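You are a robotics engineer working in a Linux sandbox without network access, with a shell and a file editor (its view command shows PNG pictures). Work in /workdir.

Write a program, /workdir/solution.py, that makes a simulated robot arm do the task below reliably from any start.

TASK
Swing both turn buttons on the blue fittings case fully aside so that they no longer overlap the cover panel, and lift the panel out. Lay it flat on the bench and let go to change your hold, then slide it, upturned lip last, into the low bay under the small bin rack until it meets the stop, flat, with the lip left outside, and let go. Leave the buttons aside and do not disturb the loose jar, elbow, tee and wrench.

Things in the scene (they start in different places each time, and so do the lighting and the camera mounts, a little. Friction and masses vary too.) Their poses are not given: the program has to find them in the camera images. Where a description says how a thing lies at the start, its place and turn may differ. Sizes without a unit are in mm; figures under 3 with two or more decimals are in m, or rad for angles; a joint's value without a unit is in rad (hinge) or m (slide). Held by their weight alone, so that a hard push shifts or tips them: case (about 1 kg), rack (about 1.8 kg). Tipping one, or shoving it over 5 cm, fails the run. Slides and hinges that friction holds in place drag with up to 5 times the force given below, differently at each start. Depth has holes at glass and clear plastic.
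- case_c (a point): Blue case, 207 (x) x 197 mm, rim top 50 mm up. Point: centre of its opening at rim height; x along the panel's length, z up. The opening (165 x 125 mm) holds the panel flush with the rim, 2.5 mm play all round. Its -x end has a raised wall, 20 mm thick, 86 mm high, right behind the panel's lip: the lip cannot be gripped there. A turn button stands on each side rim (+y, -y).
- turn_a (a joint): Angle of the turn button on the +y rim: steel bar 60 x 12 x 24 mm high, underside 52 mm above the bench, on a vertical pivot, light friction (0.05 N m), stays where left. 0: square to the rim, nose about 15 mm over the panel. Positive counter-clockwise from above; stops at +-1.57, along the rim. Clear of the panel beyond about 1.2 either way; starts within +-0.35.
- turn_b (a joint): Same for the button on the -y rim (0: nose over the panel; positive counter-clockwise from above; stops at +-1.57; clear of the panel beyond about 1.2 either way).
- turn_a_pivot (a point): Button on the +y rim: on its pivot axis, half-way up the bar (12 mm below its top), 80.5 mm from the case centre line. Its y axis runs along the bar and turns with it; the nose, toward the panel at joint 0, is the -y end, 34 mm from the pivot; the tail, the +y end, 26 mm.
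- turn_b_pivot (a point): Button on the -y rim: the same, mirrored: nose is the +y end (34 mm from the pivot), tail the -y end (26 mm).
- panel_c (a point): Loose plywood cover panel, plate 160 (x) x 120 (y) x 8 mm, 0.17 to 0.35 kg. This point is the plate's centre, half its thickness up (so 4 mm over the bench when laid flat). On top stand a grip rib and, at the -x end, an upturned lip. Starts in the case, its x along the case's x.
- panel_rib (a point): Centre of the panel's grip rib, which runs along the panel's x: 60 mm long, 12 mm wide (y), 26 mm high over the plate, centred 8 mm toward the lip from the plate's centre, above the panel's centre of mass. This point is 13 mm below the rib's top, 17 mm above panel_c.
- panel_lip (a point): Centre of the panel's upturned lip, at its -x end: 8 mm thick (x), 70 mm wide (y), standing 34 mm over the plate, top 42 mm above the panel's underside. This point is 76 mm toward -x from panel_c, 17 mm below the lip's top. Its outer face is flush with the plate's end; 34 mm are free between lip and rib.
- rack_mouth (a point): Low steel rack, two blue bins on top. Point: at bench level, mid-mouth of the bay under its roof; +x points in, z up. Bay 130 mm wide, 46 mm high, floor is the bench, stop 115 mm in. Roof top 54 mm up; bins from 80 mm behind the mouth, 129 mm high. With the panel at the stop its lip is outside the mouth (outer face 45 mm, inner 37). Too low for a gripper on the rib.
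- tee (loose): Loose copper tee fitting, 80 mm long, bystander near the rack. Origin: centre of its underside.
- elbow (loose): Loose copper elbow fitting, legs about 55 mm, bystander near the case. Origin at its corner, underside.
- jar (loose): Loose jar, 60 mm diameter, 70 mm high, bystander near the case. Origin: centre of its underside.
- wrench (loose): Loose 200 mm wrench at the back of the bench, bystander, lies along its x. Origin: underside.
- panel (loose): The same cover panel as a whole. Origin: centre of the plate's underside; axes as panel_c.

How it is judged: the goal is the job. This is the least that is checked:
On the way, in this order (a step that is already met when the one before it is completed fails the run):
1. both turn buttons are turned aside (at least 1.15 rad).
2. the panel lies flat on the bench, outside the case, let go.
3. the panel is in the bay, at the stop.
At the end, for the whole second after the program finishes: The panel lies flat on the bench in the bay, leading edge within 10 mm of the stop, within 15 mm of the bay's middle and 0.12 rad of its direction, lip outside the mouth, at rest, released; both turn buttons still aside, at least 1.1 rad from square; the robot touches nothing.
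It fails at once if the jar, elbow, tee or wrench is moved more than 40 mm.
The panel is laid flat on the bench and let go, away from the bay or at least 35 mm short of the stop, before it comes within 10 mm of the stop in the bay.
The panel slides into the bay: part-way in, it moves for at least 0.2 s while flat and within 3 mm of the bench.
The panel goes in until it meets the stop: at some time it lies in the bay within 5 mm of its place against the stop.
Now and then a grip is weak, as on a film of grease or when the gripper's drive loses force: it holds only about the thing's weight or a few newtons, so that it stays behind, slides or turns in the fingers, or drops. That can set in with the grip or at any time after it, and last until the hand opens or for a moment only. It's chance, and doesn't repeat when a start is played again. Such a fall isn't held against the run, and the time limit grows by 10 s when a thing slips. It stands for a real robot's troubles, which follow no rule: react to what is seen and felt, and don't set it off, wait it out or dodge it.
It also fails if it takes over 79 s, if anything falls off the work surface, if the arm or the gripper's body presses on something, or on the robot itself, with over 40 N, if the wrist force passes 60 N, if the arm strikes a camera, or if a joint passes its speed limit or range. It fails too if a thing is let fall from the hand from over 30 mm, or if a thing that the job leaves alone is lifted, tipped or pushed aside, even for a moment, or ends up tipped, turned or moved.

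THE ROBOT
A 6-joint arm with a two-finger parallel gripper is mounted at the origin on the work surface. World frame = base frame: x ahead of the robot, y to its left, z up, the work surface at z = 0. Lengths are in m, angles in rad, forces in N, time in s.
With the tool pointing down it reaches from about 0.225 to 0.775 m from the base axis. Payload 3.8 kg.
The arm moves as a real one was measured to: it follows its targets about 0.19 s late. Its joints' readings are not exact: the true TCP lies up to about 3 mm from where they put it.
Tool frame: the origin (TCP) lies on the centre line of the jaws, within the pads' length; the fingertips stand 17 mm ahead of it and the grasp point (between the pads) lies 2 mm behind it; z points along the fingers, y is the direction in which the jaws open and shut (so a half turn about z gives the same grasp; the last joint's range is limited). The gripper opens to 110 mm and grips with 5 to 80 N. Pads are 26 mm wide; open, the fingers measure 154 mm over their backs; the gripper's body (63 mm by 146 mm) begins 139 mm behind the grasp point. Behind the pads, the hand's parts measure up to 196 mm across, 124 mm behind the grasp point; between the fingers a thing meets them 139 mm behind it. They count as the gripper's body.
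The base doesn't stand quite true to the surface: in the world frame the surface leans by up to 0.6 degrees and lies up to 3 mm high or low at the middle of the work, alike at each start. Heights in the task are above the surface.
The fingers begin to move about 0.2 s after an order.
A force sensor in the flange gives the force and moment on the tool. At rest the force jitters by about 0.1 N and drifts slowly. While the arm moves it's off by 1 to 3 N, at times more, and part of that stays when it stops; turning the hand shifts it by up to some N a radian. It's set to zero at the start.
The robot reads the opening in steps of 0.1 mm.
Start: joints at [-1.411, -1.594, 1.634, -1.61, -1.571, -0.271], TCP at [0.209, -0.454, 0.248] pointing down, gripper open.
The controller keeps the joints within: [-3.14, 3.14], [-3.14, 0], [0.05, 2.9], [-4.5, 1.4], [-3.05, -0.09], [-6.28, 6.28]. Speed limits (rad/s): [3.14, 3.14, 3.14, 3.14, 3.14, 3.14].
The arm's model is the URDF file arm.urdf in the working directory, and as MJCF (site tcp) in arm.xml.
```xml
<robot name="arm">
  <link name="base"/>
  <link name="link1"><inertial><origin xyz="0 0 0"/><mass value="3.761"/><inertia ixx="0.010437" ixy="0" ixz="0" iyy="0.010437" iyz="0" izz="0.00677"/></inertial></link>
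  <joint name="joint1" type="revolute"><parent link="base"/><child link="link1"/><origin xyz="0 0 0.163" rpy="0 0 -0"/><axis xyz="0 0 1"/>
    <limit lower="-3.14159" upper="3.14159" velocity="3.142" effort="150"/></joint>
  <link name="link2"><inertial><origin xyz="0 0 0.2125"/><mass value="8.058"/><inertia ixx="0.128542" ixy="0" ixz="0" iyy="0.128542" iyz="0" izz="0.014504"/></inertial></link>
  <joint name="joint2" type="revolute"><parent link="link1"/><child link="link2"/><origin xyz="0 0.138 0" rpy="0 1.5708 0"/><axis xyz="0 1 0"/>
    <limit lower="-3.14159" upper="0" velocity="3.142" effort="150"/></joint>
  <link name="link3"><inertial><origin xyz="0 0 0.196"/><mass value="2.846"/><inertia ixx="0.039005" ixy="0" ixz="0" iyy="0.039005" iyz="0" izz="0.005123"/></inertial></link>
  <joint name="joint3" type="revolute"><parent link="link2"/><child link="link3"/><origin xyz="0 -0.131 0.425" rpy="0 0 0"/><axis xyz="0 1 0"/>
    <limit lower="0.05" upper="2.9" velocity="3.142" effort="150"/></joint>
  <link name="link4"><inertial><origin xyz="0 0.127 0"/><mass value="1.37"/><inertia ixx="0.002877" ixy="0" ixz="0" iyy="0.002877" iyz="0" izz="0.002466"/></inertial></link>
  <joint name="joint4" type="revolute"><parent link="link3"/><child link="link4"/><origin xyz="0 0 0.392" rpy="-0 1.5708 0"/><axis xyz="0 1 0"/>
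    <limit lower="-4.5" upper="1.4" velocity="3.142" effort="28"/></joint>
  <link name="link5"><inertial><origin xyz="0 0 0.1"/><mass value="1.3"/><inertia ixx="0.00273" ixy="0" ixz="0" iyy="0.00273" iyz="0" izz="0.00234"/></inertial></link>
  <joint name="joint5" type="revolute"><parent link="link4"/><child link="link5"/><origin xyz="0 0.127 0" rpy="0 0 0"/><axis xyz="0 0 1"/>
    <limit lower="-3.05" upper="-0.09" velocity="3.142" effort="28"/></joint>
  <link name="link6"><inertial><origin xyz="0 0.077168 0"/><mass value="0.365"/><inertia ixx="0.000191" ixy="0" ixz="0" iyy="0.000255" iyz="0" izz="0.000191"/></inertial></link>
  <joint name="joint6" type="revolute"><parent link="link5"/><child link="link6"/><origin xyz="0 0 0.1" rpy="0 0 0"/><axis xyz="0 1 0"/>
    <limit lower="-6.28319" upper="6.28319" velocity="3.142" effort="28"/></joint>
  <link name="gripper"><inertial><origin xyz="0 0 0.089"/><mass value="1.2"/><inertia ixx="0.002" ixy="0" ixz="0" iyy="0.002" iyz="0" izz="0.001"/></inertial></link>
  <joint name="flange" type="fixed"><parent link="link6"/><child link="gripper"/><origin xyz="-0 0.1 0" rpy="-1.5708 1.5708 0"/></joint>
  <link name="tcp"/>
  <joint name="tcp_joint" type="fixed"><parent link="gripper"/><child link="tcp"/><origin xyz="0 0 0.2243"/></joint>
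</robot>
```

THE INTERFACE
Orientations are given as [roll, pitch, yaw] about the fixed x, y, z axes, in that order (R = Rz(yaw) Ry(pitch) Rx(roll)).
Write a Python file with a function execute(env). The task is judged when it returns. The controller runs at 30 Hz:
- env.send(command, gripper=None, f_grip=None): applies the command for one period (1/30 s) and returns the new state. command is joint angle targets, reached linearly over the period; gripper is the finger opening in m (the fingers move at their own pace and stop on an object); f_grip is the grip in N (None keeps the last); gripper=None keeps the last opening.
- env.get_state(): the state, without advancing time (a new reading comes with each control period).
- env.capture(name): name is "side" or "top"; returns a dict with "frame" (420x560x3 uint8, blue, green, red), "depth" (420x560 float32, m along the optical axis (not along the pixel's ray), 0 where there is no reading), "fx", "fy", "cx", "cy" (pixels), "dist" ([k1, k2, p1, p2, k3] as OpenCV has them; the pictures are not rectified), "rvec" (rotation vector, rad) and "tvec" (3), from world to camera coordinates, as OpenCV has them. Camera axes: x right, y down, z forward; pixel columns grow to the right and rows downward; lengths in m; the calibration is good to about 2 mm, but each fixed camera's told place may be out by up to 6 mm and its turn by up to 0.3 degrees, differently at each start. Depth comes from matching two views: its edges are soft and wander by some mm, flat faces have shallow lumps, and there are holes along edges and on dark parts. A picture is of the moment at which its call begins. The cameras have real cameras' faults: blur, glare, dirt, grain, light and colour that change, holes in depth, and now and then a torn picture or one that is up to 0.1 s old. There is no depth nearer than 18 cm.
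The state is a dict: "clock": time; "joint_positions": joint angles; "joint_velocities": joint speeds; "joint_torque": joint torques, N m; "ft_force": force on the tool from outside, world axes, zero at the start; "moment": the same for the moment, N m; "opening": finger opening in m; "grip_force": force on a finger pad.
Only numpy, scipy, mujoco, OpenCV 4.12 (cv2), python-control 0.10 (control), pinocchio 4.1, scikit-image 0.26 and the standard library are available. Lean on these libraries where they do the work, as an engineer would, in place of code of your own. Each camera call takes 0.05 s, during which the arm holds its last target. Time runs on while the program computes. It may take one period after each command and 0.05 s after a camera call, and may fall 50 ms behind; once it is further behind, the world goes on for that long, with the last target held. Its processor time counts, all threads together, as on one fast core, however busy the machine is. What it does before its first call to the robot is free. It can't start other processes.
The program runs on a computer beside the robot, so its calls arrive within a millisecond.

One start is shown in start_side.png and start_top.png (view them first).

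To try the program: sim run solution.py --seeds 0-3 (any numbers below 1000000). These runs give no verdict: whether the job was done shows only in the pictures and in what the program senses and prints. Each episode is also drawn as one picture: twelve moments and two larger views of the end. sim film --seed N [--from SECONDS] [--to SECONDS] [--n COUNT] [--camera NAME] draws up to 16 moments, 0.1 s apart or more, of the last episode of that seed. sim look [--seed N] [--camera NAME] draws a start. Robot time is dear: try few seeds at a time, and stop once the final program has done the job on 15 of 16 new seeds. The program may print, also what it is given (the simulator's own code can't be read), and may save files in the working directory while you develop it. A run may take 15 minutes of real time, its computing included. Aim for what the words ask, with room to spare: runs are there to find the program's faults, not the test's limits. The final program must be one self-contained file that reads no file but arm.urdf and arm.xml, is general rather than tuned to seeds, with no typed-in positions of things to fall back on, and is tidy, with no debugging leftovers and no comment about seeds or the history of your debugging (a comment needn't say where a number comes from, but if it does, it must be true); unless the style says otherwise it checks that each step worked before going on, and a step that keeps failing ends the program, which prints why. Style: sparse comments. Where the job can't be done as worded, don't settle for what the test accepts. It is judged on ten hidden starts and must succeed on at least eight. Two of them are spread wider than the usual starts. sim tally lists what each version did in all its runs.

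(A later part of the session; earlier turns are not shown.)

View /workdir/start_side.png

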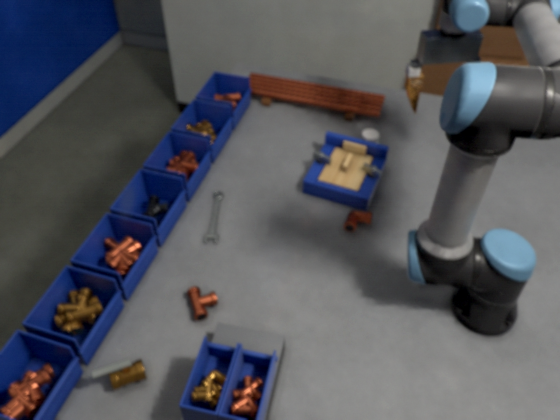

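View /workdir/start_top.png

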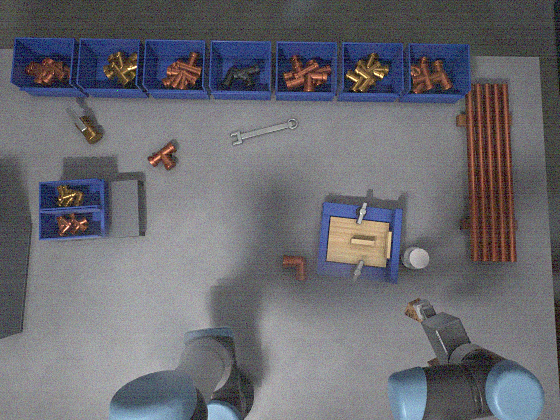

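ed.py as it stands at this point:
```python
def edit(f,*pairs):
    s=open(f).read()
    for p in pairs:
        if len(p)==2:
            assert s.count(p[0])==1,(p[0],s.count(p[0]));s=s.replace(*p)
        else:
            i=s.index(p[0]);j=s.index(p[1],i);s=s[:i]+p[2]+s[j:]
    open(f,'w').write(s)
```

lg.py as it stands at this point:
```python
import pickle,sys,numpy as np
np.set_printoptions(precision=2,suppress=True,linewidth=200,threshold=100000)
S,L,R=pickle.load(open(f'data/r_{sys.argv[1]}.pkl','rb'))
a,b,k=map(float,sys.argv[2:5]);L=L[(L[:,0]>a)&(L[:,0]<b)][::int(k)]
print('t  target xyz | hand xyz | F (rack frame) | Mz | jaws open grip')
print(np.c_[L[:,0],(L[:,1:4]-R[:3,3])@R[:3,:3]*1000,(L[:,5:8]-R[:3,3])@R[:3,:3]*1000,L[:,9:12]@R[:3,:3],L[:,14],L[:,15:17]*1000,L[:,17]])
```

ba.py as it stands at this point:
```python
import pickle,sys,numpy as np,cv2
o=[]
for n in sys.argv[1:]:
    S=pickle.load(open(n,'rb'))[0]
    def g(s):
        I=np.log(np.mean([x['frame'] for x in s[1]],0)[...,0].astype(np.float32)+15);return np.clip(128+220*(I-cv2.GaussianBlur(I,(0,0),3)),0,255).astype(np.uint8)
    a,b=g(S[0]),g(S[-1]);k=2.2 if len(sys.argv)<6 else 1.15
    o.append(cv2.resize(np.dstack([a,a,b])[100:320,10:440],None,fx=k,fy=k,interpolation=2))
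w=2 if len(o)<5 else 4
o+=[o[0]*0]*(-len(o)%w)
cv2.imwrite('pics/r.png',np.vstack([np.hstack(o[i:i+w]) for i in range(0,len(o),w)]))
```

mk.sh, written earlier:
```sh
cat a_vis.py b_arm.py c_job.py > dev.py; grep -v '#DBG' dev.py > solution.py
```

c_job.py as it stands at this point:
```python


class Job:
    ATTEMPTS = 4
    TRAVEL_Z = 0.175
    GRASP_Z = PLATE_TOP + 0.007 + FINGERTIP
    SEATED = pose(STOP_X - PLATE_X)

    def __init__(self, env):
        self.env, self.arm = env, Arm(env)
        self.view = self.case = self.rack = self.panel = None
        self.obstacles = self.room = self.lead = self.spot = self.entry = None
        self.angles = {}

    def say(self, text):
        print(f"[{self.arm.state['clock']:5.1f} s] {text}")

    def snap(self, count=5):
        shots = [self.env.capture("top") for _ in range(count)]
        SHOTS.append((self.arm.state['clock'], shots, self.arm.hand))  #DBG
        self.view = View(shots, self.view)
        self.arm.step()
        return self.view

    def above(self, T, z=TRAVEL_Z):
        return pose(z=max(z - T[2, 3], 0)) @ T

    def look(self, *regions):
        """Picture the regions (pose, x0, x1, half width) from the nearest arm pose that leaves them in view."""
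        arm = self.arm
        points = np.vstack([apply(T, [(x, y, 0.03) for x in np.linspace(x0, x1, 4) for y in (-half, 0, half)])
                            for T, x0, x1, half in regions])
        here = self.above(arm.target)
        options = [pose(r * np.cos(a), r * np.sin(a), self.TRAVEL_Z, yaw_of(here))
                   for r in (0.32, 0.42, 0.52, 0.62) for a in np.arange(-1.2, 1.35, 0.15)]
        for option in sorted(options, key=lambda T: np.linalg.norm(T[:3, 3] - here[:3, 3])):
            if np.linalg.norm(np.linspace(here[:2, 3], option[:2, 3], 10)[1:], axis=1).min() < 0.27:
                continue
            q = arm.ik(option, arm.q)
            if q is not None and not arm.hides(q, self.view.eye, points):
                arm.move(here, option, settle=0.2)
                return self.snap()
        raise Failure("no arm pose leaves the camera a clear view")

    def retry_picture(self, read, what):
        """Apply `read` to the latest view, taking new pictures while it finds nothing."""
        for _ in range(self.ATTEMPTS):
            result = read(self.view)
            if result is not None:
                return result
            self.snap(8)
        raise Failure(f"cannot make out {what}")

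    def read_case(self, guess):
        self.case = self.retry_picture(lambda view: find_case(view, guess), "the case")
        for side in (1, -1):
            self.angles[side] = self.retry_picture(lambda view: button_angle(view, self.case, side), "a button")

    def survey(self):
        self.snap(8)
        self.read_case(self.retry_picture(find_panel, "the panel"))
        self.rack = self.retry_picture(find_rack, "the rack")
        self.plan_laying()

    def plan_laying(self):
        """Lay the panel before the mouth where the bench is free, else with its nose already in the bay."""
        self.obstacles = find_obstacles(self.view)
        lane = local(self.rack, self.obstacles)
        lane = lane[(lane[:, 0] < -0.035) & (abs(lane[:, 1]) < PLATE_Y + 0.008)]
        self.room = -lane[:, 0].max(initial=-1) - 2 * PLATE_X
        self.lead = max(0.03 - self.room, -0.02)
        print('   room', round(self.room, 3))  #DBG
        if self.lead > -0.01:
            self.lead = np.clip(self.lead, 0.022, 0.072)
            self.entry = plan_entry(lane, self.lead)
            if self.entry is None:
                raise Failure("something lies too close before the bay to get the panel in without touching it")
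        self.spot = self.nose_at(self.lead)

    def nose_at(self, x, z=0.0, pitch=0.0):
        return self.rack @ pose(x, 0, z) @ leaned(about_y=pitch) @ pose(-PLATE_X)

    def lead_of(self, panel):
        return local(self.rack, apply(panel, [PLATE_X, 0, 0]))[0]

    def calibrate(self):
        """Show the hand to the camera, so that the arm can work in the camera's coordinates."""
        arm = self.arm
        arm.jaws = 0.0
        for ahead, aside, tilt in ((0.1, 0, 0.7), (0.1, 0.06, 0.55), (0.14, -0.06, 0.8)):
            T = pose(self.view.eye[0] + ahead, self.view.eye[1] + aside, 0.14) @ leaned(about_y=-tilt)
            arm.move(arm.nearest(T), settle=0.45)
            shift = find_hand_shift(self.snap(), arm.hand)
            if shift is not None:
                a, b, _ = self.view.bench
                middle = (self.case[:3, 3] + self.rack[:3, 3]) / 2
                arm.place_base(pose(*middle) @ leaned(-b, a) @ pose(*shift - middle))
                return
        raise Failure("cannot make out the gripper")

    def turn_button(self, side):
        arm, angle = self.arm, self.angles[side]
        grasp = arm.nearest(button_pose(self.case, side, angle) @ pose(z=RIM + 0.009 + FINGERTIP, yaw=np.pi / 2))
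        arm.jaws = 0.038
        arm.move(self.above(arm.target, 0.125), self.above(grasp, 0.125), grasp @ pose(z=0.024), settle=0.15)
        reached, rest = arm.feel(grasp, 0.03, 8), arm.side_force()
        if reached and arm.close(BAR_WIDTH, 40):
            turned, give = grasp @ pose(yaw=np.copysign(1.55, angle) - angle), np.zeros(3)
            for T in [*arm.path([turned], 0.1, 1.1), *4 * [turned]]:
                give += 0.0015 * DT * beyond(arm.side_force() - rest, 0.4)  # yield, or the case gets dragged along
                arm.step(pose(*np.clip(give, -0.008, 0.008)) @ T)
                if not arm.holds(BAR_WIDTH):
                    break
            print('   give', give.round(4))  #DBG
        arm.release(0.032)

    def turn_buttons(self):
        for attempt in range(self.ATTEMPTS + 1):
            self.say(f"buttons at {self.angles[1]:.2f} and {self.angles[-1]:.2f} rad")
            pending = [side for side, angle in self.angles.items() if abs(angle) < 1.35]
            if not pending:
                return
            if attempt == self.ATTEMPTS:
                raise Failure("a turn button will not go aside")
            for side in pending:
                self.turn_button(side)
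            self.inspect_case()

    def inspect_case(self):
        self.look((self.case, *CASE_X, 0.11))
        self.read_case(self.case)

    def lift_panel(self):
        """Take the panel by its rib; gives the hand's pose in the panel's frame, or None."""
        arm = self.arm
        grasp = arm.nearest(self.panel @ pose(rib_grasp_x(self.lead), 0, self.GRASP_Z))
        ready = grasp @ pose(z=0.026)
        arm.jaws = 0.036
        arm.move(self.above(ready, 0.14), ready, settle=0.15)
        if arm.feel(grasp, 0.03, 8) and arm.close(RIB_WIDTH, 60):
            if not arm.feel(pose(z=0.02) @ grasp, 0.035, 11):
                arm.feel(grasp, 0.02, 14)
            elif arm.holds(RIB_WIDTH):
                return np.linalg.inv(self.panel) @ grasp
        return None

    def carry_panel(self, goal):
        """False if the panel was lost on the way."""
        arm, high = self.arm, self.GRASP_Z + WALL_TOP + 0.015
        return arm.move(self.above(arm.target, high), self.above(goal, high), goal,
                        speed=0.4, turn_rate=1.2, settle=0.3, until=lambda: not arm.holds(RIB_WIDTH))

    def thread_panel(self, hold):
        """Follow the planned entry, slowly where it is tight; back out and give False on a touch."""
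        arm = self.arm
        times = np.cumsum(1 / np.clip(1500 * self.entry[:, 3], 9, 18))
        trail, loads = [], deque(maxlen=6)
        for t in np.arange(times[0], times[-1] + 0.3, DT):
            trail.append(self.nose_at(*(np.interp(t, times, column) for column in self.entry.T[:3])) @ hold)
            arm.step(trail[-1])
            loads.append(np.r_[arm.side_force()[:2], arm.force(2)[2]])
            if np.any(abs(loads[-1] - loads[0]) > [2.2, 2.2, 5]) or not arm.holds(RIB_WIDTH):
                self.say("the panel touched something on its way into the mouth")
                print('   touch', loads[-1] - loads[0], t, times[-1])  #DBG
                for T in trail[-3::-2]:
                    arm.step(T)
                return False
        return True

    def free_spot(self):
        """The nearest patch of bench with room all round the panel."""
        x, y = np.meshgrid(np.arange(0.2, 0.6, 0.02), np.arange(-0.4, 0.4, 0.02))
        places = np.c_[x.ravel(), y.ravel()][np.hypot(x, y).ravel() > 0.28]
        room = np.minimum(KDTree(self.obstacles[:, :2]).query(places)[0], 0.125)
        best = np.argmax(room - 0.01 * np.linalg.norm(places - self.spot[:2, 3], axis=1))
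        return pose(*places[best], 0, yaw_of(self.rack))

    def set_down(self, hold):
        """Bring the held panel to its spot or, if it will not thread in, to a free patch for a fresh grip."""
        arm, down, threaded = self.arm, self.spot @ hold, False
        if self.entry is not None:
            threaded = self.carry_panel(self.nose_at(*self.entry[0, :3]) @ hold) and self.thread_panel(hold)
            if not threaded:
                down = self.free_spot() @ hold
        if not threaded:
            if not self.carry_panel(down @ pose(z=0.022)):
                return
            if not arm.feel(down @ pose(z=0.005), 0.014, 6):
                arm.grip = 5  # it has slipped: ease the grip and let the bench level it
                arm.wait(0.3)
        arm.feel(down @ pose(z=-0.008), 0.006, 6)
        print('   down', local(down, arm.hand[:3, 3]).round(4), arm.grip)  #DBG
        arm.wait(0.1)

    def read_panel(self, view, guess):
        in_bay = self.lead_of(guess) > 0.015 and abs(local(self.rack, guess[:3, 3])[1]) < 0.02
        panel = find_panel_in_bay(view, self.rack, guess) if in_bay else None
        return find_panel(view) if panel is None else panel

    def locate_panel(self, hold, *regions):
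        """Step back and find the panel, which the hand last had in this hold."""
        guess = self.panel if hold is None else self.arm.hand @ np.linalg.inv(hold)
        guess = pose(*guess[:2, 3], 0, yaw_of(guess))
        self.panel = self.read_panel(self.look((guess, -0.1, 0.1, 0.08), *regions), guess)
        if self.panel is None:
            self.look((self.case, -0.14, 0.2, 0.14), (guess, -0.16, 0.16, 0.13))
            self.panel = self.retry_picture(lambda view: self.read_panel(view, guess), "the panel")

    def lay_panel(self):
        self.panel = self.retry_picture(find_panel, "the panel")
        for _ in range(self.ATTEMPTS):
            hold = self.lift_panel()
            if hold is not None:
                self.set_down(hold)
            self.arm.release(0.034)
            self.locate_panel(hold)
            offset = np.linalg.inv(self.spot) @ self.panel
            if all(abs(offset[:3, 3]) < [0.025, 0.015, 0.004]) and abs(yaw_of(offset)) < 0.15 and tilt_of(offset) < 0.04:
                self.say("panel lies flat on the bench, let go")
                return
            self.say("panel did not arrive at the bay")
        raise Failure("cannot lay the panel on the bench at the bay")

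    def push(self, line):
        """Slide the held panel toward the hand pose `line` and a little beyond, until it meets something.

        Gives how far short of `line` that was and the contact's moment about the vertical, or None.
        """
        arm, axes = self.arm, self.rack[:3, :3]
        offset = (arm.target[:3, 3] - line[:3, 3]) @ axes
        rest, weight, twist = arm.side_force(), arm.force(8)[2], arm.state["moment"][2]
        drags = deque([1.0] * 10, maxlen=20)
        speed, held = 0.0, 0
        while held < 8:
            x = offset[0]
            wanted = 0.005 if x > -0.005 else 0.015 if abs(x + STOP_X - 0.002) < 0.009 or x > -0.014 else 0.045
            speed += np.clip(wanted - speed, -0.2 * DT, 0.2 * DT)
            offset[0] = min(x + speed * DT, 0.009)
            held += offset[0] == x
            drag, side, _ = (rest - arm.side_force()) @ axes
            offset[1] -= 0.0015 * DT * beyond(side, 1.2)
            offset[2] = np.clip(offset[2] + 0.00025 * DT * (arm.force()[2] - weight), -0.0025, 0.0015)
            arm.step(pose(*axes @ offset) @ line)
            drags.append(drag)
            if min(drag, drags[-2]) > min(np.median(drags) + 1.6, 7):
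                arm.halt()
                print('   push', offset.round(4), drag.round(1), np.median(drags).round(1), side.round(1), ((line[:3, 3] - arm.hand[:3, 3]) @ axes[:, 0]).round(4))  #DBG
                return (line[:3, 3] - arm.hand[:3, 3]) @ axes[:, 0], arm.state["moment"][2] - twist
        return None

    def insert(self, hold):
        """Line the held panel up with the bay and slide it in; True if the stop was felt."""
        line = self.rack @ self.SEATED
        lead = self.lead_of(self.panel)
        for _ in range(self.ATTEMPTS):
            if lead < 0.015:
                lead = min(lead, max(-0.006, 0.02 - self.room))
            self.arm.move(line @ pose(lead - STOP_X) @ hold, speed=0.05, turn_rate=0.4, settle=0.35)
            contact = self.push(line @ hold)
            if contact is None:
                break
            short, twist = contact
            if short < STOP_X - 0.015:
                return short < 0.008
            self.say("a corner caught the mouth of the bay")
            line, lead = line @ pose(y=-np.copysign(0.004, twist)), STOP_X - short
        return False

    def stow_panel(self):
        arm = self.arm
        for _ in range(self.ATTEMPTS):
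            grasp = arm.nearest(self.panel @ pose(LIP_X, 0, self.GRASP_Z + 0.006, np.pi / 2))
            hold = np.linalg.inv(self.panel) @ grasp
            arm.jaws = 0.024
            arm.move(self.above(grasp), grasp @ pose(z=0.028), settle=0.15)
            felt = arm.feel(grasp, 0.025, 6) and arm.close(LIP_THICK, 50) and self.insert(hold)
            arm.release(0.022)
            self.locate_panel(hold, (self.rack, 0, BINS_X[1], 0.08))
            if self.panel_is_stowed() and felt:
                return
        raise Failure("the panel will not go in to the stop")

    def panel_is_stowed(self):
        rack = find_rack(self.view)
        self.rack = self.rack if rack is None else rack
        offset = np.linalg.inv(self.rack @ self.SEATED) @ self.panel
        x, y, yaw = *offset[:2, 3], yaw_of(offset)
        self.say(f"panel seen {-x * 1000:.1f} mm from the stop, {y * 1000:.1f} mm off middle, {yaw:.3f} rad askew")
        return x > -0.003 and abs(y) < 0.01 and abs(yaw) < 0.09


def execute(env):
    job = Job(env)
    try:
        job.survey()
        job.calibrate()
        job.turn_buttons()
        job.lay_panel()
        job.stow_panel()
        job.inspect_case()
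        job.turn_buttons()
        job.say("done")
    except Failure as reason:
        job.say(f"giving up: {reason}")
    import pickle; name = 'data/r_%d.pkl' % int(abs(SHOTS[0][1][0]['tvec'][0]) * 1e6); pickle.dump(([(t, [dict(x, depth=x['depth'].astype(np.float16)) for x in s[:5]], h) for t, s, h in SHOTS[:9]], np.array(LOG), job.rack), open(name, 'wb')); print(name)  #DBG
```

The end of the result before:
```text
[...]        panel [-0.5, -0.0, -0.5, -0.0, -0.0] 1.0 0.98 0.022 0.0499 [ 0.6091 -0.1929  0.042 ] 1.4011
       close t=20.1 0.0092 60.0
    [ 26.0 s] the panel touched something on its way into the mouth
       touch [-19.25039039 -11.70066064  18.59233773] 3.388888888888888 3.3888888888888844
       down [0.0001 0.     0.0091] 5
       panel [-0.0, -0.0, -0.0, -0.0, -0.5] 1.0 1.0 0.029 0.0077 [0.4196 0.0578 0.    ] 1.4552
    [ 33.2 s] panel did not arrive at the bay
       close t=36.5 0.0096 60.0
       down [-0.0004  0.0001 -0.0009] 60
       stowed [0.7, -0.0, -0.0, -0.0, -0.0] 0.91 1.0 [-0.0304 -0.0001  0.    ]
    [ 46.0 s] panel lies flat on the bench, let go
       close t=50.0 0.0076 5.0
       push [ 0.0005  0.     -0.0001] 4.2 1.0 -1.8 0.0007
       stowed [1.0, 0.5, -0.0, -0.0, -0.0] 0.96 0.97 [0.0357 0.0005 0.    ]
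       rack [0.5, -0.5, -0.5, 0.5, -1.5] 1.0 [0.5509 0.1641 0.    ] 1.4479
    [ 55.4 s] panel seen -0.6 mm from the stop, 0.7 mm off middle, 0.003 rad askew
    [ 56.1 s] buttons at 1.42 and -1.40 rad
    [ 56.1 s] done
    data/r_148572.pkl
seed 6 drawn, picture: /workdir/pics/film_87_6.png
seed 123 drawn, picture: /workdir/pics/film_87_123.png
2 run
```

```bash
cd /workdir; python3 - <<'E'
from ed import edit
edit('c_job.py',("np.clip(1500 * self.entry[:, 3], 9, 18)","np.clip(np.minimum(1500 * self.entry[:, 3], 330 * self.entry[:, 1]), 7, 18)"),("trail[-3::-2]","trail[-7::-2]"),("where it is tight;","where it is tight or low;"))
E
sh mk.sh; sed -i '/^Arm.close/d' inj.py; cat dev.py inj.py > drop.py; sim run drop.py --seeds 6,123 | grep -v -E '^ +(button|hand|case|give|close)'
```

```text
seed 6: ran (43.14 s, 0.06 s of it while the program computed)
  peaks (forces smoothed over 0.04 s; joint_speed as a share of its limit): {'wrist_N': 6.06, 'joint_speed': 0.46}
  printed:
       panel [0.5, -0.0, 0.5, -0.0, -0.0] 0.96 1.0 0.019 0.0506 [ 0.5103 -0.2568  0.042 ] 1.8801
       rack [1.0, -0.5, -0.0, 1.0, -2.5] 0.93 [0.4709 0.2934 0.    ] 1.7485
       room 0.274
    [  2.6 s] buttons at -0.23 and -0.10 rad
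    [ 16.7 s] buttons at -1.53 and -1.45 rad
       panel [0.5, -0.0, 0.5, -0.0, -0.0] 1.0 1.0 0.016 0.0504 [ 0.5099 -0.2568  0.042 ] 1.859
       down [ 0.0001 -0.0001  0.0112] 5
       panel [-0.0, -0.0, -0.0, -1.0, -1.0] 1.0 0.97 0.009 0.0073 [0.4877 0.192  0.    ] 1.755
    [ 27.5 s] panel lies flat on the bench, let go
       push [-1.098e-01  0.000e+00  1.000e-04] 3.6 1.0 0.4 0.1124
    [ 33.2 s] a corner caught the mouth of the bay
       push [ 0.0024 -0.     -0.0008] 5.0 2.4 -0.2 -0.0013
       stowed [1.0, -0.0, -0.0, -0.3, -0.5] 0.98 1.0 [ 0.036  -0.0037  0.    ]
       rack [1.5, -0.5, -0.0, 0.7, -2.5] 0.95 [0.4692 0.294  0.    ] 1.7383
    [ 41.2 s] panel seen -0.0 mm from the stop, 3.1 mm off middle, 0.010 rad askew
    [ 41.8 s] buttons at -1.55 and -1.45 rad
    [ 41.8 s] done
    data/r_164218.pkl
seed 123: ran (51.19 s, 0.12 s of it while the program computed)
  peaks (forces smoothed over 0.04 s; joint_speed as a share of its limit): {'wrist_N': 8.17, 'joint_speed': 0.57}
  printed:
       panel [-0.5, -0.0, -0.5, -0.0, -0.5] 0.96 0.97 0.026 0.0498 [ 0.6091 -0.1931  0.042 ] 1.3992
       rack [0.5, -0.5, -0.5, 0.5, -1.5] 1.0 [0.5507 0.1639 0.    ] 1.447
       room -0.019
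       entry 61 lead 0.049 clear 0.012 pitch 0.2
    [  2.7 s] buttons at 0.37 and -0.00 rad
    [ 16.8 s] buttons at 1.52 and -1.55 rad
       panel [-0.5, -0.0, -0.5, -0.0, -0.0] 1.0 0.95 0.024 0.05 [ 0.6091 -0.1928  0.042 ] 1.401
       panel [0.5, -0.0, -0.0, -0.0, -0.5] 0.95 0.94 0.437 0.0302 [0.5216 0.0595 0.0221] 1.3623
    [ 24.2 s] panel did not arrive at the bay
       down [-0.0004 -0.     -0.0007] 60
       stowed [-0.0, -0.0, -0.0, 0.2, -0.0] 0.89 1.0 [-0.0311 -0.      0.    ]
    [ 39.7 s] panel lies flat on the bench, let go
       push [ 0.0008  0.     -0.0002] 5.1 1.1 -1.6 0.0005
       stowed [1.2, -0.0, -0.0, -0.0, -0.3] 0.94 0.98 [ 0.0361 -0.0001  0.    ]
       rack [0.5, -0.0, -0.5, 0.5, -2.0] 0.99 [0.5508 0.1641 0.    ] 1.4479
    [ 49.2 s] panel seen -0.8 mm from the stop, -0.0 mm off middle, -0.002 rad askew
    [ 49.9 s] buttons at 1.52 and -1.58 rad
    [ 49.9 s] done
    data/r_148572.pkl
seed 6 drawn, picture: /workdir/pics/film_89_6.png
seed 123 drawn, picture: /workdir/pics/film_89_123.png
2 run
```

```bash
cd /workdir; python3 lg.py 148572 20.5 23 2; python3 ba.py data/r_148572.pkl data/r_164218.pkl; sim film --seed 123 --from 21 --to 30 --n 16 | tee f.txt; cp $(grep -o '/workdir.*png' f.txt) pics/f.png
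```

View /workdir/pics/f.png

View /workdir/pics/r.png

```text
t  target xyz | hand xyz | F (rack frame) | Mz | jaws open grip
[[  20.52 -353.17 -101.37   97.42 -353.05 -101.17   90.81   -0.81   -2.35   -3.79   -0.02    0.      9.17   59.99]
 [  20.59 -353.17 -101.37   99.76 -353.07 -101.17   93.05   -0.78   -1.51   -3.54   -0.01    0.      9.17   59.99]
 [  20.66 -353.17 -101.37  102.09 -353.04 -101.18   95.36   -0.32   -1.72   -4.48   -0.01    0.      9.17   59.99]
 [  20.73 -353.17 -101.37  103.42 -353.05 -101.14   97.64   -0.54   -1.89   -3.86   -0.02    0.      9.17   59.99]
 [  20.79 -353.17 -101.37  103.42 -353.05 -101.22   99.85   -0.92   -1.78   -4.     -0.03    0.      9.17   59.99]
 [  20.86 -353.17 -101.37  103.42 -353.09 -101.22  101.36   -0.95   -2.06   -3.56   -0.02    0.      9.17   59.99]
 [  20.93 -353.17 -101.37  103.42 -353.09 -101.21  102.19   -0.96   -1.9    -3.71   -0.04    0.      9.17   59.99]
 [  20.99 -353.17 -101.37  105.98 -353.07 -101.18  102.62   -1.18   -1.96   -4.3    -0.03    0.      9.17   59.99]
 [  21.06 -353.17 -101.37  112.76 -353.07 -101.1   103.31   -0.83   -1.7    -4.88   -0.01    0.      9.17   59.99]
 [  21.12 -353.17 -101.37  121.42 -353.01 -100.97  105.6    -0.65   -1.61   -5.68   -0.02    0.      9.17   59.99]
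 [  21.19 -352.93 -101.26  128.98 -353.02 -101.01  110.26   -0.64   -1.99   -4.78   -0.02    0.      9.17   59.99]
 [  21.26 -349.02  -99.58  132.81 -352.98 -101.13  116.63   -0.88   -1.93   -4.21   -0.03    0.      9.17   59.99]
 [  21.32 -340.45  -95.91  133.   -352.15 -100.89  122.84   -0.66   -2.33   -3.38    0.      0.      9.17   59.99]
 [  21.39 -327.59  -90.38  133.   -349.07  -99.61  127.35   -1.79   -2.73   -3.11   -0.01    0.      9.17   59.99]
 [  21.46 -310.95  -83.23  133.   -342.61  -96.79  129.86   -2.87   -1.83   -4.05   -0.02    0.      9.17   59.99]
 [  21.52 -291.21  -74.75  133.   -332.43  -92.53  131.24   -2.4    -2.78   -3.16   -0.01    0.      9.17   59.99]
 [  21.59 -269.17  -65.29  133.   -318.57  -86.71  131.96   -1.68   -1.85   -2.59   -0.01    0.      9.17   59.99]
 [  21.66 -245.74  -55.22  133.   -301.51  -79.65  132.37   -2.98   -2.79   -2.41   -0.04    0.      9.17   59.99]
 [  21.73 -221.86  -44.97  133.   -281.74  -71.44  132.65   -2.01   -2.84   -3.63   -0.03    0.      9.17   59.99]
 [  21.79 -198.52  -34.94  133.   -260.11  -62.41  132.78   -0.36   -2.33   -3.52   -0.01    0.      9.17   59.99]
 [  21.86 -176.66  -25.55  133.   -237.48  -52.91  132.86   -0.46   -3.51   -3.35   -0.01    0.      9.17   59.99]
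 [  21.93 -157.18  -17.18  133.   -214.82  -43.29  132.94    0.4    -1.53   -3.62   -0.02    0.      9.17   59.99]
 [  21.99 -140.86  -10.18  133.   -192.96  -33.9   132.91    0.32   -2.33   -3.38   -0.02    0.      7.73   35.64]
 [  22.06 -128.38   -4.81  133.   -172.9   -25.19  132.96    0.51   -2.58   -3.05   -0.01    0.      7.73   29.94]
 [  22.12 -120.24   -1.32  133.   -155.37  -17.4   132.88    0.26   -1.6    -3.1    -0.02    0.      3.54   60.03]
 [  22.19 -120.24   -1.32  133.   -141.11  -11.03  132.9     1.38   -0.34   -3.95   -0.03   34.      3.28   60.  ]
 [  22.26 -120.24   -1.32  133.   -131.47   -6.55  132.82    0.93   -0.57   -3.87   -0.02   34.      3.28   60.  ]
 [  22.32 -120.24   -1.32  133.   -126.03   -4.01  132.87    0.45   -1.34   -4.22   -0.02   34.      3.14   60.  ]
 [  22.39 -120.24   -1.32  133.   -123.19   -2.59  132.84    0.16   -2.04   -3.28   -0.02   34.      8.25    7.68]
 [  22.46 -120.24   -1.32  133.   -121.73   -2.03  132.95    0.47   -2.      0.18    0.     34.     25.81    0.  ]
 [  22.52 -120.24   -1.32  133.   -120.97   -1.7   133.     -0.15   -1.96   -0.22   -0.01   34.     31.96    0.  ]
 [  22.59 -120.24   -1.32  135.58 -120.61   -1.5   133.04    0.04   -1.56   -0.09    0.     34.     33.54    0.  ]
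 [  22.66 -120.24   -1.32  142.68 -120.41   -1.32  133.52   -0.5    -1.45   -0.94   -0.01   34.     33.93    0.  ]
 [  22.73 -120.24   -1.32  152.56 -120.31   -1.19  135.83   -0.11   -2.28   -1.98   -0.02   34.     33.93    0.  ]
 [  22.79 -120.24   -1.32  162.79 -120.29   -1.2   140.8    -0.48   -1.5    -0.99   -0.01   34.     33.93    0.  ]
 [  22.86 -119.38   -0.86  170.87 -120.28   -1.31  148.08   -0.47   -1.74   -1.53   -0.02   34.     34.06    0.  ]
 [  22.93 -114.3     1.83  174.8  -120.1    -1.38  156.34   -1.34   -1.69   -0.72   -0.01   34.     34.06    0.  ]
 [  22.99 -104.9     6.8   175.   -118.7    -0.78  163.77   -1.12   -2.3     0.41   -0.     34.     34.06    0.  ]]
picture: /workdir/pics/part_0_123.png
```

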